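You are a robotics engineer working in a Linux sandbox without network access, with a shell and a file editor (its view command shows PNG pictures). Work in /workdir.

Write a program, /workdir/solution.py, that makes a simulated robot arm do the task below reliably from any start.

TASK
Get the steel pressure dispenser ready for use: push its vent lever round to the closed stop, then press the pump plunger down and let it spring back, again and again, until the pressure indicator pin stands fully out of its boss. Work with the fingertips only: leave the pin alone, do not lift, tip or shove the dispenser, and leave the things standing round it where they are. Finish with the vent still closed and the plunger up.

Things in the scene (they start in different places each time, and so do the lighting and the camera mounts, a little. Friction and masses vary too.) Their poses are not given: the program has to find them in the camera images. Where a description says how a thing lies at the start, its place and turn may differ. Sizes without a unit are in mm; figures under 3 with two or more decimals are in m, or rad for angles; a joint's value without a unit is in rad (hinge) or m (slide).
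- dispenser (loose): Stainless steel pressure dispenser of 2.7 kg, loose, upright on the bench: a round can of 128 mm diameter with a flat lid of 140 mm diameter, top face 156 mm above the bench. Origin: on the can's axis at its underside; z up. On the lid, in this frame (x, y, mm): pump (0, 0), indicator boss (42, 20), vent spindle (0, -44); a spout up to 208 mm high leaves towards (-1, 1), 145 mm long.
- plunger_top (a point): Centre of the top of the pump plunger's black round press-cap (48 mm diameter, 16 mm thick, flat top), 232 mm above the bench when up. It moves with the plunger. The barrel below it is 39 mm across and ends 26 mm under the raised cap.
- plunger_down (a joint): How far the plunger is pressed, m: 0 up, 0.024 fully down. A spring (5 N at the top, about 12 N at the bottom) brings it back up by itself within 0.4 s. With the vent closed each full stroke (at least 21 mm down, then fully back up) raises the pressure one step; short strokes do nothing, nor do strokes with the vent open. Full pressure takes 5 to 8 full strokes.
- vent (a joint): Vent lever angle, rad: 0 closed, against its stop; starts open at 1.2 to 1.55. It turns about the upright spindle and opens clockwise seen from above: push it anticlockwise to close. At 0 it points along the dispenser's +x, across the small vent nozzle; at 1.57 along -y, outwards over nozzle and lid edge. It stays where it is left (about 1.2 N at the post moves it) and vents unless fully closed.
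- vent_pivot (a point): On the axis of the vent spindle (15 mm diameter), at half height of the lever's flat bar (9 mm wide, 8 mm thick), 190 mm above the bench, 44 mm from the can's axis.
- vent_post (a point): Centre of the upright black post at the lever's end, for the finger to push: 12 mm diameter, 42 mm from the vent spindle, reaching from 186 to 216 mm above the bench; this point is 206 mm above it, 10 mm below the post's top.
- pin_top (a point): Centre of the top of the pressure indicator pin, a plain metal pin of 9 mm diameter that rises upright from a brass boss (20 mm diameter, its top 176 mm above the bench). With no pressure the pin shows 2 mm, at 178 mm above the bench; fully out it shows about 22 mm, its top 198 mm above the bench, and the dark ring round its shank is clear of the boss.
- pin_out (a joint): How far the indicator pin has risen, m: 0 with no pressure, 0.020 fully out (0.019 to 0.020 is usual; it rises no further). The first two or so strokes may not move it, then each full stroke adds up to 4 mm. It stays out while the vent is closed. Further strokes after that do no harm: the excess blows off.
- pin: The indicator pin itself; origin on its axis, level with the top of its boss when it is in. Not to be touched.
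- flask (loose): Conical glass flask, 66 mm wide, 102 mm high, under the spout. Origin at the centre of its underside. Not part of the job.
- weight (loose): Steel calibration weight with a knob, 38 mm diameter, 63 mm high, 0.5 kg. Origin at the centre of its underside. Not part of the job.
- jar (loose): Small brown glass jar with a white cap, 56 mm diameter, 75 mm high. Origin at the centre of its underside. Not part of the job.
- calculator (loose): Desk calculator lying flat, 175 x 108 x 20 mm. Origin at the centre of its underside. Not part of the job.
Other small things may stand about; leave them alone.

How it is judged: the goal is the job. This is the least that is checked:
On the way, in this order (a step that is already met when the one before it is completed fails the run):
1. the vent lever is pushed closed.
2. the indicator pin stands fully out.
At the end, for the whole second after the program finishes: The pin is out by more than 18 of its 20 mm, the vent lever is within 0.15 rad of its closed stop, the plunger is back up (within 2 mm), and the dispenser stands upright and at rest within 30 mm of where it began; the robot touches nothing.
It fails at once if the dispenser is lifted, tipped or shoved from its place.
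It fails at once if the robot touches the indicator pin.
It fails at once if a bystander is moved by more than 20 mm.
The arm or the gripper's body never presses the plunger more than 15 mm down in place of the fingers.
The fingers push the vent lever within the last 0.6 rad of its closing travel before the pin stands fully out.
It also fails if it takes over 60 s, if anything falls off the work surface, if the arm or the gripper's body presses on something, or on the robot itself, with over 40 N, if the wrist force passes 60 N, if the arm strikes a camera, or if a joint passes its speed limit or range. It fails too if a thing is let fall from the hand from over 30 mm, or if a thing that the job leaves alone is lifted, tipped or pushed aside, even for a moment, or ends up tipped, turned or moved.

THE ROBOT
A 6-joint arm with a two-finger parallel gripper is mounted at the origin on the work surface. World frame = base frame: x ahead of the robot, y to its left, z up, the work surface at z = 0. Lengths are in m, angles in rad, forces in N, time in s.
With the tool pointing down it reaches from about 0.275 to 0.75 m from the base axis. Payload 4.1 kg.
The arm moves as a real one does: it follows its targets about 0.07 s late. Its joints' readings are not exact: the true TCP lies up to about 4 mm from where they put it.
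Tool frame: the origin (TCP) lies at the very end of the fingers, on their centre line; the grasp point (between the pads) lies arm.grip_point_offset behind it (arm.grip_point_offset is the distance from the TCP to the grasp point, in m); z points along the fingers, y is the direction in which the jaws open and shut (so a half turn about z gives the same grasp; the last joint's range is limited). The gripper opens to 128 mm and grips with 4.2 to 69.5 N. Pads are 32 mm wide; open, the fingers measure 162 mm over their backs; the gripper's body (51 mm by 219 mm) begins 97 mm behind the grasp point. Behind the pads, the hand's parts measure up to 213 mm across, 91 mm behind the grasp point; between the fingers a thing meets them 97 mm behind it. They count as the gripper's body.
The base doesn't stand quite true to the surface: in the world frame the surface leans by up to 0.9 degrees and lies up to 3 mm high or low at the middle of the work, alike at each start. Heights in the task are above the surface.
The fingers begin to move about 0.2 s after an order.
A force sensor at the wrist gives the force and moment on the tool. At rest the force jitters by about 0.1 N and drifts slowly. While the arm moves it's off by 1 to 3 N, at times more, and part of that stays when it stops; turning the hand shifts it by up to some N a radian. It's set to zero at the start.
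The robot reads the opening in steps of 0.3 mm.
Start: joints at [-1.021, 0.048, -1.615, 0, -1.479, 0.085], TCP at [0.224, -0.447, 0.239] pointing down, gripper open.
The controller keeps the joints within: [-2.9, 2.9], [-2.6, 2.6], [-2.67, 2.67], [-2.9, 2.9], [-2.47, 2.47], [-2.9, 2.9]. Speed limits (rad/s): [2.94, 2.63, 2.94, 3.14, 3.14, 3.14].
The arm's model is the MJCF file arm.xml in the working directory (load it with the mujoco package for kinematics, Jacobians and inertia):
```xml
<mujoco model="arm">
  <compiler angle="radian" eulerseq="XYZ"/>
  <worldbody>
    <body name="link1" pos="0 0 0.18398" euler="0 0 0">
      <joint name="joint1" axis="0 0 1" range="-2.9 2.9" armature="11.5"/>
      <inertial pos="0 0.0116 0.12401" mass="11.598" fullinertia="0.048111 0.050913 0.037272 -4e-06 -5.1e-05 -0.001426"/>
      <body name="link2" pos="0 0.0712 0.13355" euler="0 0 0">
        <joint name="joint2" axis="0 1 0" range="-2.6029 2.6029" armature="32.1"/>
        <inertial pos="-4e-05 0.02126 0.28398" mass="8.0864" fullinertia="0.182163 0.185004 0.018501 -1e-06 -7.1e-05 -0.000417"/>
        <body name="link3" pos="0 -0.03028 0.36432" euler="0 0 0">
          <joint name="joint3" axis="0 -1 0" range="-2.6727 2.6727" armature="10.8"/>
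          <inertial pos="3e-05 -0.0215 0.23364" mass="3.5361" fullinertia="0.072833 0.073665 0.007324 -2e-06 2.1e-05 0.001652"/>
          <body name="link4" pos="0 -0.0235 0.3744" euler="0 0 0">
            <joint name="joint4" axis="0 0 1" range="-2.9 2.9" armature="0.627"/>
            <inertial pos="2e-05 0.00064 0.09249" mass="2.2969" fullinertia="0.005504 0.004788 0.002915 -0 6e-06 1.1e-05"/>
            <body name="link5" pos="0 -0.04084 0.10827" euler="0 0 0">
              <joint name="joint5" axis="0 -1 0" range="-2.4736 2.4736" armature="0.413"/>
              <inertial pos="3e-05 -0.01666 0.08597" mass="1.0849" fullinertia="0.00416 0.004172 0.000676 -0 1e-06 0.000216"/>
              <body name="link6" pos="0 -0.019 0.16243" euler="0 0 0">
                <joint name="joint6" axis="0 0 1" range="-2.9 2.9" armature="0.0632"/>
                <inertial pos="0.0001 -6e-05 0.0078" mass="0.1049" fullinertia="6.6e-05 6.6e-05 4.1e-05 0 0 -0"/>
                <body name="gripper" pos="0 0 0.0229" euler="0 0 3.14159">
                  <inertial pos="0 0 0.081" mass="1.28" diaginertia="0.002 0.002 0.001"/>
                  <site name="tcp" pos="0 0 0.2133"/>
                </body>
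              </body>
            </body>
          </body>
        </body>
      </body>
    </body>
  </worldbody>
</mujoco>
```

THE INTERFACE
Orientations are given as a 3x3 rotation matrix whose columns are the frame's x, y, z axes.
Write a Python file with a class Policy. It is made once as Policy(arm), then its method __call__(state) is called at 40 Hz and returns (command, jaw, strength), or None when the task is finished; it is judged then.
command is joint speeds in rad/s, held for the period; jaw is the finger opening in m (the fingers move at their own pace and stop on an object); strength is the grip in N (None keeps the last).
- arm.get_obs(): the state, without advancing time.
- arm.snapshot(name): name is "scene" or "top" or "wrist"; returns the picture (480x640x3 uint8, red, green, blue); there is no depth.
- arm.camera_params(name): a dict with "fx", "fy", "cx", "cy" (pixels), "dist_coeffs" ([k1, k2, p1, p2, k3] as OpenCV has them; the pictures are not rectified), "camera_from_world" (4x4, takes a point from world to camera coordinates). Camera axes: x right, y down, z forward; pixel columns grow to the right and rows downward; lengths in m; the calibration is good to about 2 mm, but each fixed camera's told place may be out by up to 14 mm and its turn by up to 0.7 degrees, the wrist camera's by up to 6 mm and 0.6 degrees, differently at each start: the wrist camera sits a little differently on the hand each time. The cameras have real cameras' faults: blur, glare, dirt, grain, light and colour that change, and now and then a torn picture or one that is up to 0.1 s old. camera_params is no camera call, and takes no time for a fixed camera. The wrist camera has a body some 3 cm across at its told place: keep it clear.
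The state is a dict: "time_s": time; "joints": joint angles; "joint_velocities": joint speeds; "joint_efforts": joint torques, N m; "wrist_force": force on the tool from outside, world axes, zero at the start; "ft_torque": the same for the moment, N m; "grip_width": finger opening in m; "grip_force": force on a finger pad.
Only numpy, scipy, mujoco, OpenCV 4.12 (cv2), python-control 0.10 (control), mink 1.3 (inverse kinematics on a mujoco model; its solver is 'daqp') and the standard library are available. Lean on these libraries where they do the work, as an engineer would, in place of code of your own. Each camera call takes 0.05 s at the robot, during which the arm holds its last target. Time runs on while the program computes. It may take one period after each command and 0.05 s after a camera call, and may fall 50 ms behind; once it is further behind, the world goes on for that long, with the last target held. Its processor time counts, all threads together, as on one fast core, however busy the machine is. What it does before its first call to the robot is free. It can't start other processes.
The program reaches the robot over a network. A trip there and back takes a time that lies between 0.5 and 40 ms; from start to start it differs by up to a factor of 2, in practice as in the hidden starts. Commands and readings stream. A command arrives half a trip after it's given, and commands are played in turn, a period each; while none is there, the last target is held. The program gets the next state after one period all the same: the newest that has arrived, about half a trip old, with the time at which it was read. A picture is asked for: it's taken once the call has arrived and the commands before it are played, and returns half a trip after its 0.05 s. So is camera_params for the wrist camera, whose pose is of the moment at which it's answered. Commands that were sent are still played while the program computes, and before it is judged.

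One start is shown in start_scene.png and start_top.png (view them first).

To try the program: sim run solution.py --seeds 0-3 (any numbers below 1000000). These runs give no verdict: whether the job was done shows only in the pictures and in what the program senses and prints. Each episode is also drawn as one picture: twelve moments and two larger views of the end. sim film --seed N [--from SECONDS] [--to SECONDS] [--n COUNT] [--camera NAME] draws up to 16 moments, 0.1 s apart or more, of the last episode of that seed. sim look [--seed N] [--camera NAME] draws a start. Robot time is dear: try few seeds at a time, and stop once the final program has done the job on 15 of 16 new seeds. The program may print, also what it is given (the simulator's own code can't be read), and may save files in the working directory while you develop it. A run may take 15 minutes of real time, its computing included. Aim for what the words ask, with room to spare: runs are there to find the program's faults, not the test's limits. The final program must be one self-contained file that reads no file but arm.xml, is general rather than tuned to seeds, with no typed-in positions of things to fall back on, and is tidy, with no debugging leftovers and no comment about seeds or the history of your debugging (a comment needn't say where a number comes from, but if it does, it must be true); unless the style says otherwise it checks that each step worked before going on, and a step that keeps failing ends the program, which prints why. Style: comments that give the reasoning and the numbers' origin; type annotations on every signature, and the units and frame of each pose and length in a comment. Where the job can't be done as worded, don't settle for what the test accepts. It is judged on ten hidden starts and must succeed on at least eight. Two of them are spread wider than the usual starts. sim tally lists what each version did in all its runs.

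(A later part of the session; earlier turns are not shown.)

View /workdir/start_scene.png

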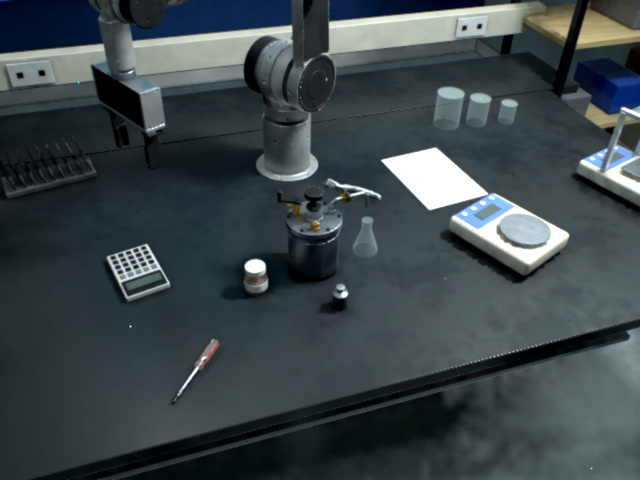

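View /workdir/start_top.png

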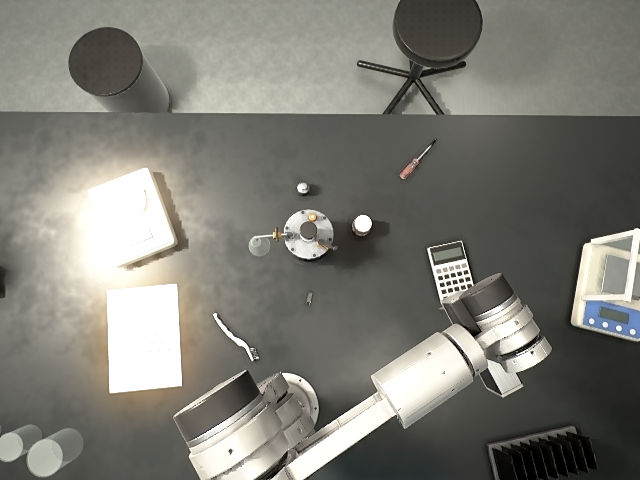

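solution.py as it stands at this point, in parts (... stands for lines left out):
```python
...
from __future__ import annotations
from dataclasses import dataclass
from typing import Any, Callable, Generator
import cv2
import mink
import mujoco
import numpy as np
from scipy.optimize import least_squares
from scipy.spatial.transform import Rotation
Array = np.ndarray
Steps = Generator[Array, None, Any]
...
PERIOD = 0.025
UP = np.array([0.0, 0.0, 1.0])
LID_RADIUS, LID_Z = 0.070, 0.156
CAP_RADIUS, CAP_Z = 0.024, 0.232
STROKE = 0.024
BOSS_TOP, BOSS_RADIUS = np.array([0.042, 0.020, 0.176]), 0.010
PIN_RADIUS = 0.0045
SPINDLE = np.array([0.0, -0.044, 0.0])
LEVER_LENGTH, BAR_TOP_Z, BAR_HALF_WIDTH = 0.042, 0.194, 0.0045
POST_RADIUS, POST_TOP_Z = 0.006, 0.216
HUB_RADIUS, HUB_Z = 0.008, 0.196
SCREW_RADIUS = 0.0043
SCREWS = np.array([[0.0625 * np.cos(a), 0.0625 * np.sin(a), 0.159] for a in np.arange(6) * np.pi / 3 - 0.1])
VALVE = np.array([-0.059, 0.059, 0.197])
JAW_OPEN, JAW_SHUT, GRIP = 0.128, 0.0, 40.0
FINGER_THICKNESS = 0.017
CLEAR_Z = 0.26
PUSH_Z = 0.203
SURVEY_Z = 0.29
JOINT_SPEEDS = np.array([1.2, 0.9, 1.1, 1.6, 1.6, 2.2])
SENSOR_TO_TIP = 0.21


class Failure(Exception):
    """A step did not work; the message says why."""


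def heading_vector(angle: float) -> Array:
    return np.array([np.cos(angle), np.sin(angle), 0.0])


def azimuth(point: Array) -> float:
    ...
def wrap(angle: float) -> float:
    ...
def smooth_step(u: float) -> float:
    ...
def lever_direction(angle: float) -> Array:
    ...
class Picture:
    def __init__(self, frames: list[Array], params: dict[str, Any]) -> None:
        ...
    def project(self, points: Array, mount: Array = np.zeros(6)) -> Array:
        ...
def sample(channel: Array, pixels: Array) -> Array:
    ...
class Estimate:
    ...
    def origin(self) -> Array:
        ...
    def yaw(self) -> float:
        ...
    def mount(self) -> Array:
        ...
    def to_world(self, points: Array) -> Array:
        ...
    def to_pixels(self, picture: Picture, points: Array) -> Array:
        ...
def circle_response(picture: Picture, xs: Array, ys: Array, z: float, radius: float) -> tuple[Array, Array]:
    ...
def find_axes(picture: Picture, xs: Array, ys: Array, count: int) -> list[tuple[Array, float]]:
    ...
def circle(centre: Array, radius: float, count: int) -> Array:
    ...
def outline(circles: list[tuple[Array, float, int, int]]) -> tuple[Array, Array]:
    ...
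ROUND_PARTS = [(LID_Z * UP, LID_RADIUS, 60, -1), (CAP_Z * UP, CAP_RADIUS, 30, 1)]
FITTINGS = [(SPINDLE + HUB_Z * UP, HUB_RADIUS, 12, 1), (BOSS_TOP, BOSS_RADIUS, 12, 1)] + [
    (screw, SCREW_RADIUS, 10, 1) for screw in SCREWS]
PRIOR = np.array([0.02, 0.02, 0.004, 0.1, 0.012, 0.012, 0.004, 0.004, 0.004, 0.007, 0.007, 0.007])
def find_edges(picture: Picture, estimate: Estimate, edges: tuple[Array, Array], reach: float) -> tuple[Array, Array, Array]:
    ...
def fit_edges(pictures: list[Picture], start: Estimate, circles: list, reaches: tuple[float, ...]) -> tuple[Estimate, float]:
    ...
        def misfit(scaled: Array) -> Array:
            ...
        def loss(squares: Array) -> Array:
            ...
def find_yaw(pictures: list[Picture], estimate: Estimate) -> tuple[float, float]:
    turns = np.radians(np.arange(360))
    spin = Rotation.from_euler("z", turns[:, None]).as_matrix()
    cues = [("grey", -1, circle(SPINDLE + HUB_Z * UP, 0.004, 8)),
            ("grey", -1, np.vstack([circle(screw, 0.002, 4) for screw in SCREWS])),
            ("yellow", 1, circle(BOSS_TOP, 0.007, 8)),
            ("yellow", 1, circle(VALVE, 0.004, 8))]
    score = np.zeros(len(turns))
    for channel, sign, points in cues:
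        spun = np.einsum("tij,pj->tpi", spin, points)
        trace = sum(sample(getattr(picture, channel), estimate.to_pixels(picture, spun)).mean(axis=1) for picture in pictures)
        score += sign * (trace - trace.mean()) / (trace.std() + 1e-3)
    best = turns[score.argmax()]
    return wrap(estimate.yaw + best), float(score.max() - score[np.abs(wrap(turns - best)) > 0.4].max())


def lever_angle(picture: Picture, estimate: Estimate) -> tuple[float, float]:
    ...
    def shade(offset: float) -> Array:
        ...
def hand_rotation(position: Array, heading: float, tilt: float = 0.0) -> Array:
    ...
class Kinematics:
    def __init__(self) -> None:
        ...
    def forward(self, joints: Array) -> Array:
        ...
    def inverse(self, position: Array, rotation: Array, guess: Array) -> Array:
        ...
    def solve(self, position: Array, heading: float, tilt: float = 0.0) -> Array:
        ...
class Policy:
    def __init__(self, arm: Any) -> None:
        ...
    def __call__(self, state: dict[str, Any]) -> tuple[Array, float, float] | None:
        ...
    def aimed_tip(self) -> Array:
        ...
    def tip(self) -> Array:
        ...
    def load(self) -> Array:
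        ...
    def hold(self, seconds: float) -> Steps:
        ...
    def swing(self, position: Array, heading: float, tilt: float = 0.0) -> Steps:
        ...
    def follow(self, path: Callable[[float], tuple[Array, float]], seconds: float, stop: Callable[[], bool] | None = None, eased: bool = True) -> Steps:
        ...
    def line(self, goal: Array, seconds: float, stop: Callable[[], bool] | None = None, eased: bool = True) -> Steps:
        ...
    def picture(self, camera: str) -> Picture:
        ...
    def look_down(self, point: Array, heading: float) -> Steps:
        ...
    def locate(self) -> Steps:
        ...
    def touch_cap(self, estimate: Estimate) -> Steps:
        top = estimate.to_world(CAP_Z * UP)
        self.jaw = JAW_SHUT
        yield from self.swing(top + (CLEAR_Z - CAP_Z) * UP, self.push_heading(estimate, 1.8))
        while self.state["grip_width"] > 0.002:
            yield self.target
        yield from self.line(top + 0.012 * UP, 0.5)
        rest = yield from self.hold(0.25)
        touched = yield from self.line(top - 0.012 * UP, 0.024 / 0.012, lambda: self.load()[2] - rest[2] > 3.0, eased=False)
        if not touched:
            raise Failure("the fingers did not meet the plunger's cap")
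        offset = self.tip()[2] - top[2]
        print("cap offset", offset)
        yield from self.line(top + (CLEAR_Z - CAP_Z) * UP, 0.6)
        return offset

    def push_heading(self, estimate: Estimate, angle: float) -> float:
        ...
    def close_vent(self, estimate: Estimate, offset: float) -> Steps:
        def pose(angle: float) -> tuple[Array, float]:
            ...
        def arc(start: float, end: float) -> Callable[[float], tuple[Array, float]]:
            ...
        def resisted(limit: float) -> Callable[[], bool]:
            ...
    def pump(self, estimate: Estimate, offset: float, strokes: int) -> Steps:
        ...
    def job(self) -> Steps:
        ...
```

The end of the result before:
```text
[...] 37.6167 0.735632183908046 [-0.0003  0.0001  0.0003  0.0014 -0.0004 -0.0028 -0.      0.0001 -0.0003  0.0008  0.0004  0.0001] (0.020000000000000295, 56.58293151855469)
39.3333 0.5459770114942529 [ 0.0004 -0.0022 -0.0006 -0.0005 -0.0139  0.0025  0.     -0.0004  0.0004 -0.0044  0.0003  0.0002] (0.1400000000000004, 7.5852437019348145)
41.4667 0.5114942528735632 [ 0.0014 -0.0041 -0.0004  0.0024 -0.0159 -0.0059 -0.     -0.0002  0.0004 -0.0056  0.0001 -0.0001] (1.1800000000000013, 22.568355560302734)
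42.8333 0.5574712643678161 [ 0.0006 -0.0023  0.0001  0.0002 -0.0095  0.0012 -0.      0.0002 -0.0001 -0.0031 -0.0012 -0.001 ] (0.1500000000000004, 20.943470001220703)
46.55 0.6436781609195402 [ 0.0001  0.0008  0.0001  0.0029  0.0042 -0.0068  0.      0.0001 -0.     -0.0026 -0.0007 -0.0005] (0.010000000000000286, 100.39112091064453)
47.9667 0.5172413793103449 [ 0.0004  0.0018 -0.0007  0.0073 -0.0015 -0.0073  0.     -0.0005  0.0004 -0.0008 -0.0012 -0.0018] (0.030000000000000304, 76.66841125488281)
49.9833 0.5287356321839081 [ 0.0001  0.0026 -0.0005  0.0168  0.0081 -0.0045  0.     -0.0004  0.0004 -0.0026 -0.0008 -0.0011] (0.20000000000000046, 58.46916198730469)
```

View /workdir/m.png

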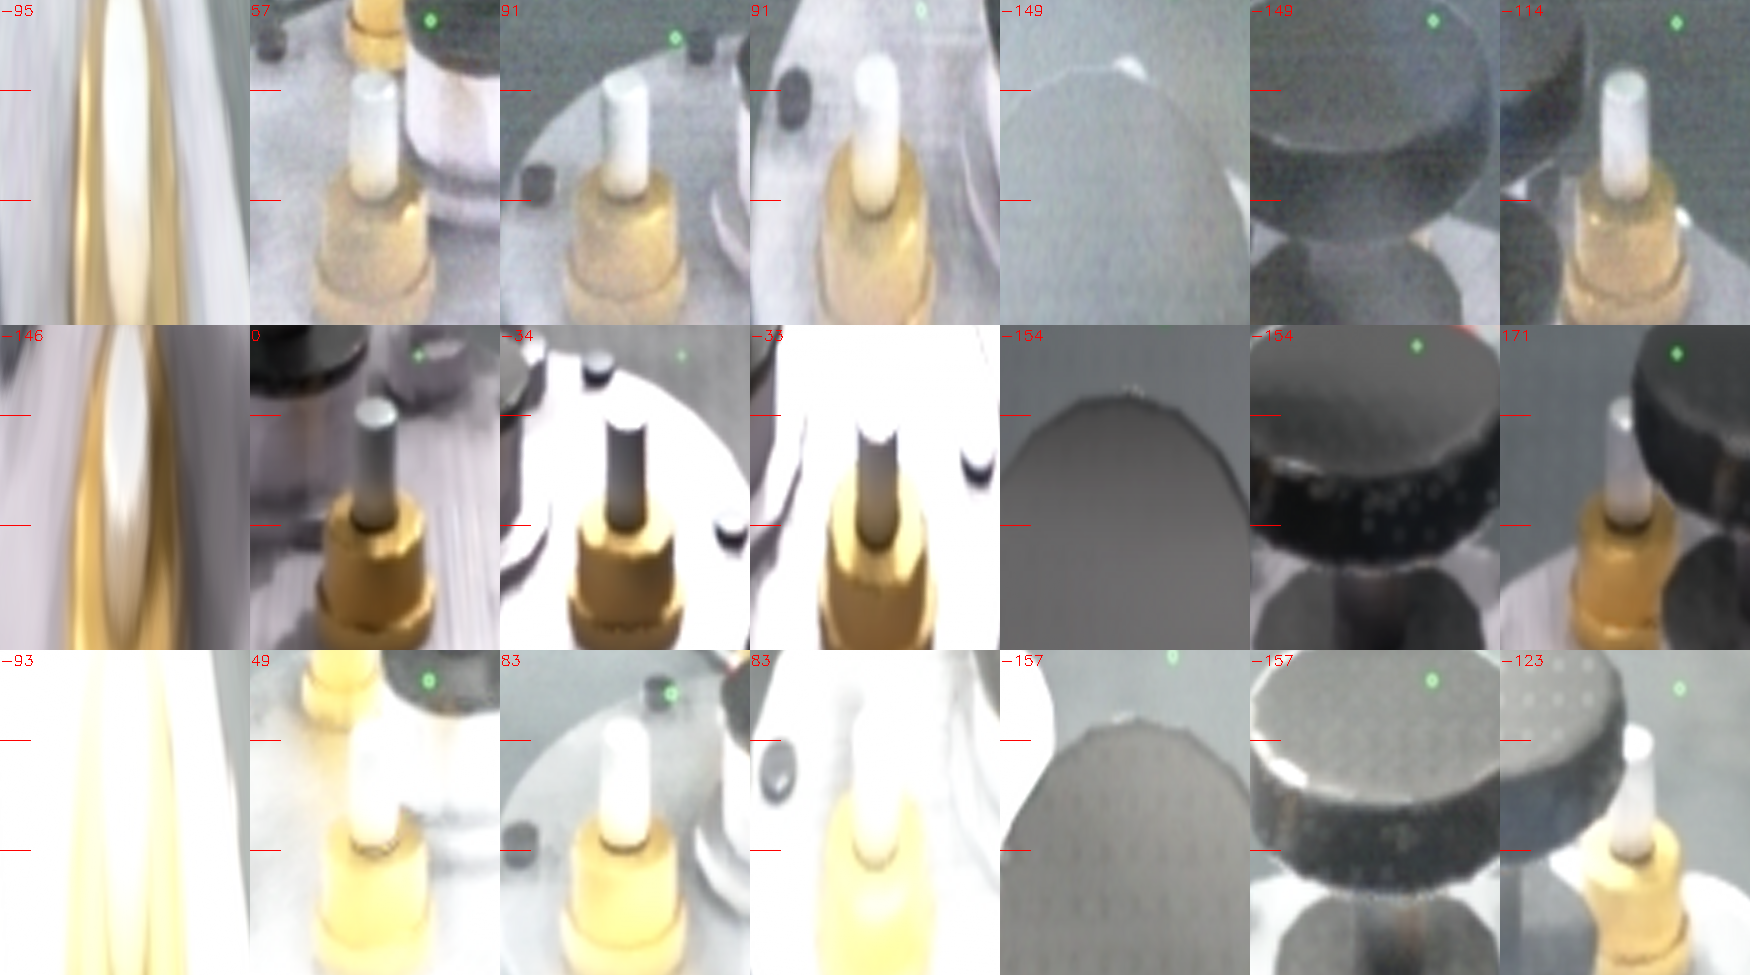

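```bash
cd /workdir; cat > solution.py <<'E'
"""Close the pressure dispenser's vent, then pump until its indicator pin is fully out.

1. The top camera gives the dispenser's rough place. Three wrist pictures, the hand turned a
   quarter turn between them, give its pose and the wrist camera's mounting error together.
2. A light touch on the plunger's cap gives its height in the arm's own coordinates.
3. The shut fingertips push the lever's post round its arc until the wrist feels the stop.
4. They press the plunger; the first stroke feels for the bottom and the others repeat it.
5. A slanted wrist picture measures the pin. It only stays out while the vent is closed.

Lengths are in m, angles in rad, forces in N and times in s. "World" is the robot's base
frame. "Body" is the dispenser's frame: origin on its axis at the underside, z up.
"""
from __future__ import annotations

from dataclasses import dataclass
from typing import Any, Callable, Generator

import cv2
import mink
import mujoco
import numpy as np
from scipy.interpolate import CubicSpline
from scipy.optimize import least_squares
from scipy.spatial.transform import Rotation

Array = np.ndarray
Steps = Generator[Array, None, Any]  # a motion: yields one joint target (rad) per period
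Circle = tuple[Array, float, int, int]  # centre (body, m), radius (m), samples, +1 dark / -1 bright

cv2.setNumThreads(1)  # processor time counts over all threads, so more of them gain nothing

PERIOD = 0.025
TIME_LIMIT = 60.0
UP = np.array([0.0, 0.0, 1.0])

# The dispenser as the task describes it (body, m).
LID_RADIUS, LID_Z = 0.070, 0.156
CAP_RADIUS, CAP_Z = 0.024, 0.232
STROKE = 0.024
BOSS_TOP, BOSS_RADIUS = np.array([0.042, 0.020, 0.176]), 0.010
PIN_RADIUS = 0.0045
SPINDLE = np.array([0.0, -0.044, 0.0])
LEVER_LENGTH, POST_RADIUS = 0.042, 0.006
MOST_STROKES = 8

# Further landmarks, measured in wrist pictures (body, m): the lever's dark hub, the lid's six
# dark screws and, roughly, the brass valve on the spout.
HUB_TOP, HUB_RADIUS = SPINDLE + 0.196 * UP, 0.008
SCREWS = np.array([[0.0625 * np.cos(a), 0.0625 * np.sin(a), 0.159] for a in np.arange(6) * np.pi / 3 - 0.1])
SCREW_RADIUS = 0.0043
VALVE = np.array([-0.059, 0.059, 0.197])

# The hand (m, N).
JAW_OPEN, JAW_SHUT, GRIP = 0.128, 0.0, 40.0
FINGER_THICKNESS = 0.017  # half of 162 mm over the backs less the 128 mm opening
FLANGE_TO_TIP = 0.21  # from arm.xml; taken as the lever arm of a side force about the sensor
WRIST_TO_TIP = 0.40  # from arm.xml, joint 5 to the TCP
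UPRIGHT_REACH = 0.72  # a little inside the 0.75 m reach, to keep the elbow bent
JOINT_SPEEDS = np.array([1.3, 1.1, 1.3, 1.6, 1.6, 2.2])  # rad/s, at most 70 % of the limits
ARM_ACCELERATION = 3.0  # rad/s^2 for the three heavy joints, which ring after a harsher stop

# Fingertip heights (body z, m).
SURVEY_Z = 0.29  # the lid and its fittings fit into the wrist picture from here
CLEAR_Z = 0.26  # 28 mm over the cap, which is the dispenser's highest part
PUSH_Z = 0.204  # 10 mm over the lever's bar and 12 mm below the top of its post

# Lever angles (rad). The post starts at 1.55 at most, so the fingers come down 10 mm or more
# behind it. The stop is felt for within 7 mm of where the pictures put it.
LEVER_BEHIND, LEVER_DOUBT = 1.8, 0.17

# Contact thresholds (N), each over the reading taken just before.
CAP_FORCE = 3.0  # below the spring's 5 N preload
STOP_FORCE = 2.0  # about 8 N at the post would tip the can: 26 N x 64 mm / 206 mm
JAM_FORCE = 5.0  # well over the 1.2 N that moves the lever, and below that tipping force
BUMP_FORCE = 6.0  # twice the force sensor's usual error while the arm moves
BOTTOM_FORCE = 17.0  # 5 N more than the fully pressed spring

FULL_DEPTH = 0.0228  # m; a stroke counts from 21 mm
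PIN_OUT = 0.0203  # m showing over the boss; the goal's 18 mm of rise shows 20 mm


class Failure(Exception):
    """A step did not work; the message says why."""


# ---------------------------------------------------------------- geometry

def direction(angle: float) -> Array:
    """Level unit vector, `angle` anticlockwise from +x."""
    return np.array([np.cos(angle), np.sin(angle), 0.0])


def azimuth(vector: Array) -> float:
    """Angle of a vector about z, anticlockwise from +x."""
    return float(np.arctan2(vector[1], vector[0]))


def wrap(angle: float | Array) -> float | Array:
    """The same angle within -pi..pi."""
    return (angle + np.pi) % (2 * np.pi) - np.pi


def ease(share: float | Array) -> float | Array:
    """Minimum-jerk progress over 0..1; its peak speed is 1.875 and peak acceleration 5.77."""
    return share ** 3 * (10 - 15 * share + 6 * share ** 2)


def circle(centre: Array, radius: float, count: int) -> Array:
    """Points of a level circle (m, in the frame of `centre`), anticlockwise."""
    return centre + radius * np.array([direction(a) for a in np.arange(count) * 2 * np.pi / count])


# ---------------------------------------------------------------- vision

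class Picture:
    """A still view and its calibration."""

    def __init__(self, frames: list[Array], params: dict[str, Any]) -> None:
        # The median over frames drops a torn or stale one; the one over pixels drops hot pixels.
        rgb = cv2.medianBlur(np.median(frames, axis=0).astype(np.float32), 3)
        self.grey = cv2.cvtColor(rgb, cv2.COLOR_RGB2GRAY)
        # Brass and black parts are both dark in blue, even where the steel is overexposed.
        self.blue = cv2.GaussianBlur(rgb[..., 2], (0, 0), 0.8)
        self.yellow = rgb[..., :2].mean(axis=2) - rgb[..., 2]
        self.matrix = np.array([[params["fx"], 0, params["cx"]], [0, params["fy"], params["cy"]], [0, 0, 1.0]])
        self.distortion = np.asarray(params["dist_coeffs"], float)
        self.camera_from_world = np.asarray(params["camera_from_world"], float)
        self.eye = np.linalg.inv(self.camera_from_world)[:3, 3]  # world, m

    def project(self, points: Array, mount: Array = np.zeros(6)) -> Array:
        """Pixels of points (world, m); `mount` corrects the camera as in Estimate."""
        seen = points.reshape(-1, 3) @ self.camera_from_world[:3, :3].T + self.camera_from_world[:3, 3]
        pixels, _ = cv2.projectPoints(seen, mount[3:].copy(), mount[:3].copy(), self.matrix, self.distortion)
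        return pixels.reshape(*points.shape[:-1], 2)


@dataclass
class Estimate:
    """The dispenser's pose and the wrist camera's mounting error.

    values[0:3] is the body origin (world, m), [3] its yaw and [4:6] its lean about world x
    and y, [6:9] the camera's shift (camera frame, m) and [9:12] its turn (rotation vector).
    """

    values: Array

    @property
    def origin(self) -> Array:
        return self.values[:3]

    @property
    def yaw(self) -> float:
        return float(self.values[3])

    def to_world(self, points: Array) -> Array:
        """Points from body to world (m)."""
        return points @ Rotation.from_euler("zxy", self.values[3:6]).as_matrix().T + self.origin

    def to_pixels(self, picture: Picture, points: Array) -> Array:
        """Where points (body, m) appear in a wrist picture."""
        return picture.project(self.to_world(points), self.values[6:])


# How far a fit may be expected to move each value: place and yaw are nearly free, the others
# follow the stated tolerances of bench (3 mm, 0.9 degrees) and camera (6 mm, 0.6 degrees).
SPREAD = np.array([0.02, 0.02, 0.004, 0.1, 0.012, 0.012] + [0.004] * 3 + [0.007] * 3)

ROUND_PARTS: list[Circle] = [(LID_Z * UP, LID_RADIUS, 60, -1), (CAP_Z * UP, CAP_RADIUS, 30, 1)]
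ALL_PARTS: list[Circle] = (ROUND_PARTS + [(HUB_TOP, HUB_RADIUS, 12, 1), (BOSS_TOP, BOSS_RADIUS, 12, 1)]
                           + [(screw, SCREW_RADIUS, 10, 1) for screw in SCREWS])


def sample(channel: Array, pixels: Array) -> Array:
    """Values of an image at a two-dimensional table of pixel positions."""
    return cv2.remap(channel, pixels.astype(np.float32), None, cv2.INTER_LINEAR, borderMode=cv2.BORDER_REPLICATE)


def edge_field(image: Array) -> Array:
    """Gradient as column + i * row, of length near 1 on any clear edge whatever the exposure."""
    image = cv2.GaussianBlur(image, (0, 0), 1.0)
    gradient = cv2.Sobel(image, cv2.CV_32F, 1, 0) + 1j * cv2.Sobel(image, cv2.CV_32F, 0, 1)
    return gradient / (np.abs(gradient) + 2 * np.median(np.abs(gradient)) + 1.0)


def disc_response(picture: Picture, xs: Array, ys: Array, z: float, radius: float) -> Array:
    """For each cell of a grid (world, m): +1 for a level dark disc centred there, -1 a bright one."""
    grid = np.stack(np.meshgrid(xs, ys, [z]), axis=-1)[:, :, 0]
    edges = edge_field(sample(picture.grey, picture.project(grid)))
    cells = radius / (xs[1] - xs[0])
    span = np.arange(-int(cells) - 4, int(cells) + 5)
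    offset = span[None] + 1j * span[:, None]
    ring = np.exp(-0.5 * ((np.abs(offset) - cells) / 0.8) ** 2)
    kernel = ring / ring.sum() * np.exp(1j * np.angle(offset))
    return cv2.filter2D(edges.real, -1, kernel.real) + cv2.filter2D(edges.imag, -1, kernel.imag)


def find_axes(picture: Picture, xs: Array, ys: Array, count: int) -> list[tuple[Array, float]]:
    """The likeliest places (world, m) of a dark cap over a bright lid, with scores up to 2."""
    lid = -disc_response(picture, xs, ys, LID_Z, LID_RADIUS)
    cap = disc_response(picture, xs, ys, CAP_Z, CAP_RADIUS)
    score = lid + cv2.dilate(cap, np.ones((3, 3)))  # a cell of slack for the bench's lean
    places = []
    for _ in range(count):
        _, best, _, (column, row) = cv2.minMaxLoc(score)
        places.append((np.array([xs[column], ys[row], 0.0]), best))
        cv2.circle(score, (column, row), int(LID_RADIUS / (xs[1] - xs[0])), -2.0, -1)
    return places


def find_edges(picture: Picture, estimate: Estimate, points: Array, tangents: Array,
               reach: float) -> tuple[Array, Array, Array]:
    """Search `reach` pixels either side of each outline point (body, m) for the strongest edge.

    Returns the edges' pixels, the outline's normals in the picture, and which were found.
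    """
    pixels = estimate.to_pixels(picture, points)
    along = estimate.to_pixels(picture, points + tangents) - pixels
    normals = along[:, ::-1] * [-1, 1] / np.linalg.norm(along, axis=1, keepdims=True)
    steps = np.arange(-reach, reach + 0.1, 0.25)
    profiles = sample(picture.blue, pixels[:, None] + steps[:, None] * normals[:, None])
    slopes = cv2.GaussianBlur(np.gradient(profiles, steps, axis=1), (7, 1), 0)
    best = slopes.argmax(axis=1)
    found = (best > 0) & (best < len(steps) - 1) & (slopes.max(axis=1) > 2.0)  # grey levels a pixel
    return pixels + steps[best, None] * normals, normals, found


def fit_edges(pictures: list[Picture], start: Estimate, parts: list[Circle],
              reaches: tuple[float, ...]) -> tuple[Estimate, float]:
    """Pull the parts' outlines onto the pictures' edges, searching ever closer (pixels).

    Returns the new estimate and the share of outline points that lie on an edge.
    """
    points = np.vstack([circle(centre, radius, count) for centre, radius, count, _ in parts])
    tangents = np.vstack([sign * np.cross(UP, circle(np.zeros(3), 0.001, count)) for _, _, count, sign in parts])
    change, share = np.zeros(len(SPREAD)), 0.0  # change of the values, in units of SPREAD

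    def changed(by: Array) -> Estimate:
        return Estimate(start.values + by * SPREAD)

    def misfit(by: Array, matches: list[tuple[Array, Array, Array]], width: float) -> Array:
        gaps = np.concatenate([((changed(by).to_pixels(picture, points) - pixels) * normals).sum(axis=1)[found]
                               for picture, (pixels, normals, found) in zip(pictures, matches)])
        # Cauchy loss on the edges alone: hidden or glared points match wrongly, the prior can't.
        return np.r_[np.sign(gaps) * width * np.sqrt(np.log1p((gaps / width) ** 2)), by]

    for reach in reaches:
        matches = [find_edges(picture, changed(change), points, tangents, reach) for picture in pictures]
        result = least_squares(misfit, change, args=(matches, max(reach / 4, 0.7)), max_nfev=8)
        change = result.x
        share = np.sum(np.abs(result.fun[:-len(SPREAD)]) < 0.85) / (len(pictures) * len(points))
    return changed(change), float(share)


def find_yaw(pictures: list[Picture], estimate: Estimate) -> tuple[float, float]:
    """The yaw that puts the dark and the brass landmarks where the pictures show them.

    Also returns its lead over any clearly different yaw, in standard deviations of a cue.
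    """
    turns = np.radians(np.arange(360))
    spins = Rotation.from_euler("z", turns[:, None]).as_matrix()
    darkness = [-picture.grey for picture in pictures]
    brass = [picture.yellow for picture in pictures]
    cues = [(darkness, circle(HUB_TOP, HUB_RADIUS / 2, 8)),
            (darkness, np.vstack([circle(screw, SCREW_RADIUS / 2, 4) for screw in SCREWS])),
            (brass, circle(BOSS_TOP, (BOSS_RADIUS + PIN_RADIUS) / 2, 8)),
            (brass, circle(VALVE, 0.004, 8))]
    score = np.zeros(len(turns))
    for channels, points in cues:
        spun = np.einsum("tij,pj->tpi", spins, points)
        trace = sum(sample(channel, estimate.to_pixels(picture, spun)).mean(axis=1)
                    for channel, picture in zip(channels, pictures))
        score += (trace - trace.mean()) / (trace.std() + 1e-3)
    best = turns[score.argmax()]
    rival = score[np.abs(wrap(turns - best)) > 0.4].max()
    return wrap(estimate.yaw + best), float(score.max() - rival)


def measure_pin(picture: Picture, estimate: Estimate) -> tuple[float, float]:
    """How much of the pin shows over its boss (m) in a slanted picture, and how clearly (0..2).

    The picture is resampled on the upright plane through the pin that faces the camera. There
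    the pin is two straight edges that end in the ellipse of its top. It may be brighter or
    darker than what lies behind it, so the edges count with either sign.
    """
    cell = 0.0004
    sight = picture.eye - estimate.to_world(BOSS_TOP)
    across = direction(azimuth(sight) - estimate.yaw + np.pi / 2)
    us, zs = np.arange(-0.014, 0.0141, cell), np.arange(-0.010, 0.0381, cell)
    plane = BOSS_TOP + zs[:, None, None] * UP + us[:, None] * across
    edges = edge_field(sample(picture.blue, estimate.to_pixels(picture, plane)))

    def facing(u: Array, z: Array, normal: Array) -> Array:
        """How squarely the edges at these places of the plane (m) face along `normal`."""
        cells = np.stack(np.broadcast_arrays((u - us[0]) / cell, (z - zs[0]) / cell), axis=-1)
        return sample(edges.real, cells) * normal.real + sample(edges.imag, cells) * normal.imag

    heights = np.arange(0.001, 0.0261, 0.0002)[:, None]

    def shank(low: float, high: float) -> Array:
        """Strength of the two straight edges between these distances over each height (m)."""
        z = heights + np.linspace(low, high, 12)
        return sum(np.abs(facing(np.array(u), z, np.array(1 + 0j))).mean(axis=1) for u in (-PIN_RADIUS, PIN_RADIUS)) / 2

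    squash = sight[2] / np.hypot(*sight[:2])

    def rim(side: int) -> Array:
        """Strength of the far (+1) or near (-1) half of the top's ellipse at each height."""
        angles = side * np.linspace(0.15, 0.85, 15) * np.pi
        normal = squash * np.cos(angles) + 1j * np.sin(angles)
        z = heights + PIN_RADIUS * squash * np.sin(angles)
        return np.abs(facing(PIN_RADIUS * np.cos(angles), z, normal / np.abs(normal)).mean(axis=1))

    score = shank(-0.006, 0.0) - shank(0.003, 0.009) + np.maximum(rim(1), rim(-1))
    return float(heights[score.argmax(), 0]), float(score.max())


# ---------------------------------------------------------------- kinematics

@dataclass
class Pose:
    """A pose of the hand, whose jaws always open along a level line."""

    tip: Array  # TCP (world, m)
    heading: float  # azimuth of tool x, which is the camera's side of the hand (world)
    tilt: float = 0.0  # from pointing down, the wrist leaning towards the heading

    def rotation(self) -> Array:
        """World from tool. Beyond the upright reach the fingers slant outwards a little."""
        wrist = self.tip + WRIST_TO_TIP * np.sin(self.tilt) * direction(self.heading)
        slant = np.arcsin(np.clip((np.hypot(*wrist[:2]) - UPRIGHT_REACH) / WRIST_TO_TIP, 0.0, 0.3))
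        outwards = Rotation.from_rotvec(slant * direction(azimuth(wrist) - np.pi / 2))
        return (outwards * Rotation.from_euler("ZXY", [self.heading, np.pi, -self.tilt])).as_matrix()

    def at(self, tip: Array) -> Pose:
        """The same attitude with the TCP elsewhere (world, m)."""
        return Pose(tip, self.heading, self.tilt)

    def raised(self, height: float) -> Pose:
        """The same pose moved up by `height` (m)."""
        return self.at(self.tip + height * UP)


Path = Callable[[float], Pose]  # poses from 0 (start) to 1 (end)


def straight(start: Pose, end: Pose) -> Path:
    """A straight line of the TCP. The hand turns the way that stays in the last joint's range."""
    first, last = (azimuth(pose.tip) + wrap(pose.heading - azimuth(pose.tip)) for pose in (start, end))
    return lambda u: Pose(start.tip + u * (end.tip - start.tip), first + u * (last - first),
                          start.tilt + u * (end.tilt - start.tilt))


class Kinematics:
    """Forward and inverse kinematics of the arm's model."""

    def __init__(self) -> None:
        self.configuration = mink.Configuration(mujoco.MjModel.from_xml_path("arm.xml"))
        self.task = mink.FrameTask("tcp", "site", position_cost=1.0, orientation_cost=0.3)
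        self.limits = [mink.ConfigurationLimit(self.configuration.model, min_distance_from_limits=0.1)]

    def forward(self, joints: Array) -> Array:
        """World from tool (4 x 4, m)."""
        self.configuration.update(np.asarray(joints, float))
        return self.configuration.get_transform_frame_to_world("tcp", "site").as_matrix()

    def inverse(self, pose: Pose, near: Array) -> Array:
        """Joint angles for a pose, close to the angles `near`."""
        self.configuration.update(near)
        self.task.set_target(mink.SE3.from_rotation_and_translation(mink.SO3.from_matrix(pose.rotation()), pose.tip))
        for _ in range(20):
            if np.linalg.norm(self.task.compute_error(self.configuration)) < 2e-5:
                return self.configuration.q
            step = mink.solve_ik(self.configuration, [self.task], 1.0, "daqp", 1e-6, limits=self.limits)
            self.configuration.integrate_inplace(step, 1.0)
        raise Failure(f"the arm cannot reach {np.round(pose.tip, 3)}")

    def plan(self, path: Path, joints: Array) -> Array:
        """One joint target per period along a path, as fast as speeds and acceleration allow."""
        shares, knots = np.linspace(0.0, 1.0, 13), [joints]
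        for share in shares[1:]:
            knots.append(self.inverse(path(share), knots[-1]))
        spline = CubicSpline(shares, knots)
        clock = np.linspace(0.0, 1.0, 101)
        speeds = np.gradient(spline(ease(clock)), clock, axis=0)  # if the move took 1 s
        accelerations = np.gradient(speeds[:, :3], clock, axis=0)
        seconds = max(0.5, np.max(np.abs(speeds) / JOINT_SPEEDS), np.sqrt(np.abs(accelerations).max() / ARM_ACCELERATION))
        return spline(ease(np.linspace(0.0, 1.0, int(np.ceil(seconds / PERIOD)) + 1)[1:]))


def pushing_pose(dispenser: Estimate, angle: float) -> Pose:
    """The shut fingers with one's flat back against the lever's post, the lever at `angle`."""
    along = direction(-angle)
    tip = SPINDLE + LEVER_LENGTH * along - (POST_RADIUS + FINGER_THICKNESS) * np.cross(UP, along) + PUSH_Z * UP
    # Either finger will do: take the one that keeps the last joint nearer its middle.
    midway = dispenser.yaw - LEVER_BEHIND / 2
    flip = np.pi if abs(wrap(midway - azimuth(dispenser.origin))) > np.pi / 2 else 0.0
    return Pose(dispenser.to_world(tip), dispenser.yaw - angle + flip)


def pin_views(dispenser: Estimate, tool_from_camera: Array) -> list[Pose]:
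    """Slanted poses that centre the pin in the wrist picture, the best first.

    The arm reaches them from its left or right of the dispenser. From square on to the pin's
    side the pin stands against the bench and not the glaring lid; from more than about 120
    degrees round, the cap hides it.
    """
    pin = dispenser.to_world(BOSS_TOP + 0.010 * UP)
    outwards, pin_side = azimuth(dispenser.origin), dispenser.yaw + azimuth(BOSS_TOP)
    ranked = []
    for turn in np.r_[-2.3:-1.2:0.25, 2.3:1.2:-0.25]:
        round_from_pin = abs(wrap(outwards + turn - pin_side))
        if round_from_pin > np.radians(120):
            continue
        pose = Pose(pin, outwards + turn, 0.7)  # with the camera's own slant, 55 degrees
        camera, ray = (pose.rotation() @ tool_from_camera[:3, column] for column in (3, 2))  # world
        tip_z = dispenser.origin[2] + CLEAR_Z + 0.010  # a slanted fingertip's edge hangs 10 mm lower
        distance = (pin[2] - tip_z - camera[2]) / ray[2]
        ranked.append((abs(round_from_pin - np.radians(100)), pose.at(pin - distance * ray - camera)))
    return [pose for _, pose in sorted(ranked, key=lambda view: view[0])]


# ---------------------------------------------------------------- the program

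class Policy:
    """Runs the job as a generator of joint targets and turns these into joint speeds."""

    def __init__(self, arm: Any) -> None:
        self.arm = arm
        self.kinematics = Kinematics()
        self.state = arm.get_obs()
        self.target = np.array(self.state["joints"], float)
        world_from_tool = self.kinematics.forward(self.target)
        self.tool_from_camera = np.linalg.inv(arm.camera_params("wrist")["camera_from_world"] @ world_from_tool)
        self.pose = Pose(world_from_tool[:3, 3], azimuth(world_from_tool[:3, 0]))  # as commanded
        self.jaw = JAW_OPEN
        self.steps = self.run()

    def __call__(self, state: dict[str, Any]) -> tuple[Array, float, float] | None:
        self.state = state
        target = next(self.steps, None)
        if target is None:
            return None
        speeds = (target - self.target) / PERIOD
        self.target = target
        return speeds, self.jaw, GRIP

    # ------------------------------------------------------------ sensing

    def tip_z(self) -> float:
        """Height of the TCP by the joint readings (world, m)."""
        return float(self.kinematics.forward(self.state["joints"])[2, 3])

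    def load(self) -> Array:
        """Force on the fingertips while they point down (world, N), with the sensor's offset.

        The sideways part comes from the moment, which is much steadier than the force reading.
        """
        moment = self.state["ft_torque"]
        return np.array([-moment[1] / FLANGE_TO_TIP, moment[0] / FLANGE_TO_TIP, self.state["wrist_force"][2]])

    def time_left(self) -> float:
        return TIME_LIMIT - self.state["time_s"]

    def picture(self, camera: str) -> Picture:
        frames = [self.arm.snapshot(camera) for _ in range(3)]
        return Picture(frames, self.arm.camera_params(camera))

    # ------------------------------------------------------------ motions

    def hold(self, seconds: float) -> Steps:
        """Stand still; returns the load at the end, averaged over 0.1 s."""
        loads = []
        for _ in range(round(seconds / PERIOD)):
            yield self.target
            loads.append(self.load())
        return np.mean(loads[-4:], axis=0)

    def travel(self, goal: Pose) -> Steps:
        """Move through free space."""
        yield from self.kinematics.plan(straight(self.pose, goal), self.target)
        self.pose = goal

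    def step_to(self, pose: Pose) -> Array:
        """The joint target of the next period."""
        joints = self.kinematics.inverse(pose, self.target)
        self.pose = pose
        return joints

    def follow(self, path: Path, seconds: float, blocked: Callable[[], bool] = lambda: False) -> Steps:
        """Follow a path smoothly; returns False if `blocked` ended the move early."""
        for share in np.linspace(0.0, 1.0, round(seconds / PERIOD) + 1)[1:]:
            if blocked():
                return False
            yield self.step_to(path(ease(share)))
        return True

    def move(self, goal: Pose, seconds: float) -> Steps:
        """Move in a straight line, in a given time."""
        yield from self.follow(straight(self.pose, goal), seconds)

    def feel(self, path: Path, seconds: float, met: Callable[[], bool]) -> Steps:
        """Creep along a path until `met` holds and still does after a pause, as noise would not.

        Returns the TCP's height (world, m) at the moment of meeting, or None at the path's end.
        """
        for share in np.linspace(0.0, 1.0, round(seconds / PERIOD) + 1)[1:]:
            if met():
                height = self.tip_z()
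                yield from self.hold(0.15)
                if met():
                    return height
            yield self.step_to(path(share))
        return None

    def rise(self, dispenser: Estimate) -> Steps:
        """Go straight up, clear of the dispenser."""
        yield from self.travel(self.pose.raised(dispenser.origin[2] + CLEAR_Z - self.pose.tip[2]))

    def hover(self, pose: Pose, dispenser: Estimate) -> Steps:
        """Bring the shut fingers over a pose, clear of the dispenser."""
        self.jaw = JAW_SHUT
        yield from self.travel(pose.raised(dispenser.origin[2] + CLEAR_Z - pose.tip[2]))
        for _ in range(round(2.0 / PERIOD)):
            if self.state["grip_width"] < 0.002:
                return
            yield self.target
        raise Failure("the fingers did not shut")

    def look(self, pose: Pose) -> Steps:
        """Returns a wrist picture from a pose, taken once the arm has stopped ringing."""
        self.jaw = JAW_OPEN
        yield from self.travel(pose)
        yield from self.hold(0.35)
        return self.picture("wrist")

    # ------------------------------------------------------------ steps of the job

    def survey(self, axis: Array) -> Steps:
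        """Returns the dispenser's Estimate if it stands near `axis` (world, m), or else None."""
        def overhead(turn: float) -> Pose:
            heading = azimuth(axis) + turn  # the TCP 60 mm back puts the camera about over the axis
            return Pose(axis - 0.06 * direction(heading) + SURVEY_Z * UP, heading)

        pictures = [(yield from self.look(overhead(-np.pi / 2)))]
        window = np.arange(-0.13, 0.13, 0.002)
        (axis, score), = find_axes(pictures[0], axis[0] + window, axis[1] + window, 1)
        if score < 0.9:  # the dispenser scores about 1.5
            return None
        for turn in (0.0, np.pi / 2):
            pictures.append((yield from self.look(overhead(turn))))
        dispenser, _ = fit_edges(pictures, Estimate(np.r_[axis, np.zeros(9)]), ROUND_PARTS, (20, 10, 5))
        dispenser.values[3], lead = find_yaw(pictures, dispenser)
        dispenser, share = fit_edges(pictures, dispenser, ALL_PARTS, (5, 3))
        return dispenser if share > 0.4 and lead > 3.0 else None  # good fits give about 0.8 and 12

    def locate(self) -> Steps:
        """Returns the dispenser's Estimate, trying the top camera's best guesses in turn."""
        ahead, sideways = np.arange(0.25, 0.85, 0.003), np.arange(-0.5, 0.5, 0.003)  # world, m
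        guesses = find_axes(self.picture("top"), ahead, sideways, 3)
        yield from self.travel(self.pose.raised(SURVEY_Z - self.pose.tip[2]))
        for axis, _ in guesses[:1] + guesses:  # the best gets a second look, as glare may pass
            dispenser = yield from self.survey(axis)
            if dispenser is not None:
                return dispenser
        raise Failure("the dispenser was not found in the pictures")

    def touch_cap(self, dispenser: Estimate) -> Steps:
        """Correct the estimate's height by a light touch on the plunger's cap."""
        cap = pushing_pose(dispenser, LEVER_BEHIND).at(dispenser.to_world(CAP_Z * UP))
        doubt = 0.010  # m; bench and arm together may be out by 7 mm
        yield from self.hover(cap, dispenser)
        yield from self.move(cap.raised(doubt), 0.5)
        rest = yield from self.hold(0.25)
        height = yield from self.feel(straight(self.pose, cap.raised(-doubt)), 2 * doubt / 0.012,  # 12 mm/s
                                      lambda: (self.load() - rest)[2] > CAP_FORCE)
        yield from self.rise(dispenser)
        if height is None:
            raise Failure("the fingers did not meet the plunger's cap")
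        dispenser.values[2] += height - cap.tip[2]

    def push_lever(self, dispenser: Estimate) -> Steps:
        """Sweep the lever's whole arc; returns whether its stop was felt where it should be."""
        def arc(start: float, end: float) -> Path:
            return lambda u: pushing_pose(dispenser, start + u * (end - start))

        def angle() -> float:
            return wrap(pushing_pose(dispenser, 0.0).heading - self.pose.heading)

        def resistance() -> float:
            return float((rest - self.load()) @ direction(dispenser.yaw - angle() + np.pi / 2))

        behind = pushing_pose(dispenser, LEVER_BEHIND)
        yield from self.hover(behind, dispenser)
        rest = yield from self.hold(0.2)
        closed = False
        if (yield from self.follow(straight(self.pose, behind), 1.1, lambda: (self.load() - rest)[2] > BUMP_FORCE)):
            rest = yield from self.hold(0.2)
            if (yield from self.follow(arc(LEVER_BEHIND, LEVER_DOUBT), 2.4, lambda: resistance() > JAM_FORCE)):
                rest = yield from self.hold(0.15)  # turning the hand has shifted the sensor's offset
                # At 4 mm/s the arm's lag adds less than 0.5 mm of travel after the stop is felt.
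                met = yield from self.feel(arc(LEVER_DOUBT, -LEVER_DOUBT), 2 * LEVER_DOUBT * LEVER_LENGTH / 0.004,
                                           lambda: resistance() > STOP_FORCE)
                closed = met is not None and angle() < LEVER_DOUBT / 2
            yield from self.follow(arc(angle(), angle() + 0.15), 0.5)  # off the post before rising
        yield from self.rise(dispenser)
        return closed

    def close_vent(self, dispenser: Estimate) -> Steps:
        """Close the vent, with one more try after a fresh look; returns the latest Estimate."""
        yield from self.touch_cap(dispenser)
        if (yield from self.push_lever(dispenser)):
            return dispenser
        dispenser = yield from self.survey(dispenser.origin * [1, 1, 0])
        if dispenser is None:
            raise Failure("the vent did not close, and the dispenser was not found again")
        yield from self.touch_cap(dispenser)
        if not (yield from self.push_lever(dispenser)):
            raise Failure("the vent lever's stop was not felt where it should be, in two tries")
        return dispenser

    def pump(self, dispenser: Estimate, strokes: int) -> Steps:
        """Make full strokes, checking the depth of each and that the plunger comes back up."""
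        cap = Pose(dispenser.to_world(CAP_Z * UP), self.pose.heading)
        free, beyond = cap.raised(0.004), cap.raised(-STROKE - 0.007)  # the arm gives 3 mm under load
        yield from self.hover(cap, dispenser)
        yield from self.move(free, 0.5)
        rest = yield from self.hold(0.2)

        def force() -> float:
            return float((self.load() - rest)[2])

        yield from self.move(cap.raised(0.004 - STROKE), 0.8)
        bottom = yield from self.feel(straight(self.pose, beyond), 1.8, lambda: force() > BOTTOM_FORCE)  # 6 mm/s
        if bottom is None or abs(cap.tip[2] - bottom - STROKE) > 0.0025:
            raise Failure("the plunger's lower stop was not felt 24 mm down")

        def deep() -> bool:
            return self.tip_z() < bottom + STROKE - FULL_DEPTH or force() > BOTTOM_FORCE

        for _ in range(strokes - 1):
            yield from self.move(free, 0.6)
            yield from self.hold(0.1)
            yield from self.move(cap.raised(bottom - cap.tip[2] - 0.0005), 0.7)
            yield from self.hold(0.1)
            if not deep():  # friction in the joints may leave the fingers a millimetre short
                yield from self.feel(straight(self.pose, beyond), 1.0, deep)
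            if self.tip_z() > bottom + 0.002 or force() < CAP_FORCE:
                raise Failure("a stroke did not press the plunger fully down")

        # The spring keeps the cap on the fingers, so they part at the height it comes back to.
        yield from self.move(cap.raised(-0.004), 0.5)
        parted = yield from self.feel(straight(self.pose, free), 0.5, lambda: force() < CAP_FORCE / 2)
        yield from self.rise(dispenser)
        if parted is None or parted < cap.tip[2] - 0.002:
            raise Failure("the plunger did not spring back up")

    def read_pin(self, dispenser: Estimate) -> Steps:
        """Returns how much of the pin shows (m), or None if no view showed it clearly."""
        looks = 0
        for pose in pin_views(dispenser, self.tool_from_camera):
            try:
                picture = yield from self.look(pose)
            except Failure:  # out of reach, which is known before the arm moves
                continue
            seen, share = fit_edges([picture], dispenser, ALL_PARTS, (14, 7, 3))
            height, clarity = measure_pin(picture, seen)
            if share > 0.3 and clarity > 0.7:
                return height
            looks += 1
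            if looks == 3 or self.time_left() < 5.0:
                break
        return None

    def job(self) -> Steps:
        dispenser = yield from self.locate()
        dispenser = yield from self.close_vent(dispenser)
        strokes = MOST_STROKES
        while True:
            yield from self.pump(dispenser, strokes)
            height = yield from self.read_pin(dispenser)
            if height is not None and height > PIN_OUT:
                print(f"Done: vent closed, plunger up, the pin shows {1000 * height:.1f} mm.")
                return
            # A round takes about 1.6 s a stroke and 11 s for the moves and looks round them.
            strokes = min(MOST_STROKES // 2, int((self.time_left() - 11.0) / 1.6))
            if strokes < 1:
                raise Failure("the pin could not be seen clearly" if height is None
                              else f"the pin shows only {1000 * height:.1f} of 22 mm")

    def run(self) -> Steps:
        try:
            yield from self.job()
        except Failure as failure:
            print(f"Stopped: {failure}.")
            if self.pose.tip[2] < CLEAR_Z:
                yield from self.travel(self.pose.raised(CLEAR_Z - self.pose.tip[2]))
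        yield from self.hold(0.1)
E
cat > hooks.py <<'E'

import pickle as _pk
np.set_printoptions(precision=4,suppress=True,linewidth=170)
def _spy(name,fmt):
    f=globals()[name]
    def g(*a,**k):
        r=f(*a,**k); print(' ',name,fmt(r)); return r
    globals()[name]=g
_spy('find_axes',lambda r:[(a[:2],round(s,2)) for a,s in r]); _spy('find_yaw',lambda r:np.array(r)); _spy('measure_pin',lambda r:np.array(r)); _spy('fit_edges',lambda r:(r[0].values[:6],round(r[1],2)))
_Base = Policy
class Policy(_Base):
    def __init__(s, arm):
        s.log=[]; s.pics=[]; s.extra={}; super().__init__(arm)
    def picture(s, camera):
        frames=[s.arm.snapshot(camera) for _ in range(3)]; par=s.arm.camera_params(camera)
        s.pics.append((camera,s.state['time_s'],frames,par)); return Picture(frames,par)
    def locate(s):
        e=yield from super().locate(); s.extra['est']=e.values.copy(); return e
    def feel(s,*a):
        r=yield from super().feel(*a); print('  feel',round(s.state['time_s'],1),r and round(r,4),'lever',round(wrap(pushing_pose(Estimate(s.extra['est']),0).heading-s.pose.heading),3)); return r
    def __call__(s, st):
        r=super().__call__(st)
        s.log.append(np.r_[st['time_s'],s.pose.tip,s.kinematics.forward(st['joints'])[:3,3],st['wrist_force'],st['ft_torque'],st['grip_width'],st['joints'],s.pose.heading])
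        if r is None:
            e=s.extra.get('est',np.zeros(3)); n=f'data/{TAG}_{e[0]*1000:.0f}_{e[1]*1000:.0f}.pkl'; print(n)
            _pk.dump((s.extra,s.pics,np.array(s.log)),open(n,'wb'))
        return r
E
cat > partial.py <<'E'
    def job(s):
        d=yield from s.locate(); d=yield from s.close_vent(d)
        for n in (3,1,1,1):
            if s.time_left()<8.5: break
            yield from s.pump(d,n); yield from s.read_pin(d)
TAG='part'
E
cat solution.py hooks.py partial.py > dev.py
python - <<'E'
import pickle,numpy as np,glob,time
from solution import *
for f in sorted(glob.glob('data/r_*.pkl')):
  x,p,l=pickle.load(open(f,'rb')); E=Estimate(x['est'])
  P=[Picture(fr,par) for c,t,fr,par in p[1:4]]; t0=time.process_time()
  e,sh=fit_edges(P, Estimate(np.r_[E.origin*[1,1,0]+[.005,.005,0], np.zeros(9)]), ROUND_PARTS, (20, 10, 5)); e.values[3],lead=find_yaw(P,e); e,sh=fit_edges(P,e,ALL_PARTS,(5,3)); print(np.round(e.values-E.values,4),sh,lead,time.process_time()-t0)
  for c,t,fr,par in p[5:]:
    P=Picture(fr,par); e,sh=fit_edges([P],E,ALL_PARTS,(14,7,3)); print(round(np.degrees(wrap(azimuth(P.eye-e.to_world(BOSS_TOP))-e.yaw))),round(sh,2),np.round(measure_pin(P,e),4))
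E
```

```text
[ 0.0001 -0.      0.      0.0003 -0.     -0.0006 -0.0002  0.0001  0.
  0.0003  0.0004  0.0004] 0.8065134099616859 15.134931151755154 0.95614226
57 0.51 [0.0224 0.8437]
91 0.55 [0.0236 1.1081]
92 0.61 [0.0102 0.9407]
-149 0.56 [0.0236 0.6261]
-149 0.57 [0.0068 0.5222]
-114 0.52 [0.023  1.4286]
[-0.      0.0001 -0.      0.0003  0.0004  0.0001 -0.     -0.      0.
 -0.     -0.0001  0.0006] 0.7605363984674329 12.582221269607544 0.825608591
0 0.46 [0.023  0.8205]
-34 0.49 [0.017  1.4557]
-33 0.53 [0.0182 1.197 ]
-154 0.49 [0.0208 0.6236]
-154 0.54 [0.0068 0.6955]
172 0.47 [0.0224 0.7586]
[ 0.0003 -0.0002 -0.      0.0006 -0.0012 -0.002  -0.0002 -0.0003 -0.
 -0.0008  0.0003  0.0005] 0.7394636015325671 12.983151197433472 1.1500770540000005
49 0.55 [0.0066 0.7699]
83 0.53 [0.0234 0.694 ]
83 0.59 [0.0098 0.9982]
-157 0.64 [0.02  0.414]
-157 0.53 [0.0058 0.7539]
-123 0.5 [0.026  0.4188]
```

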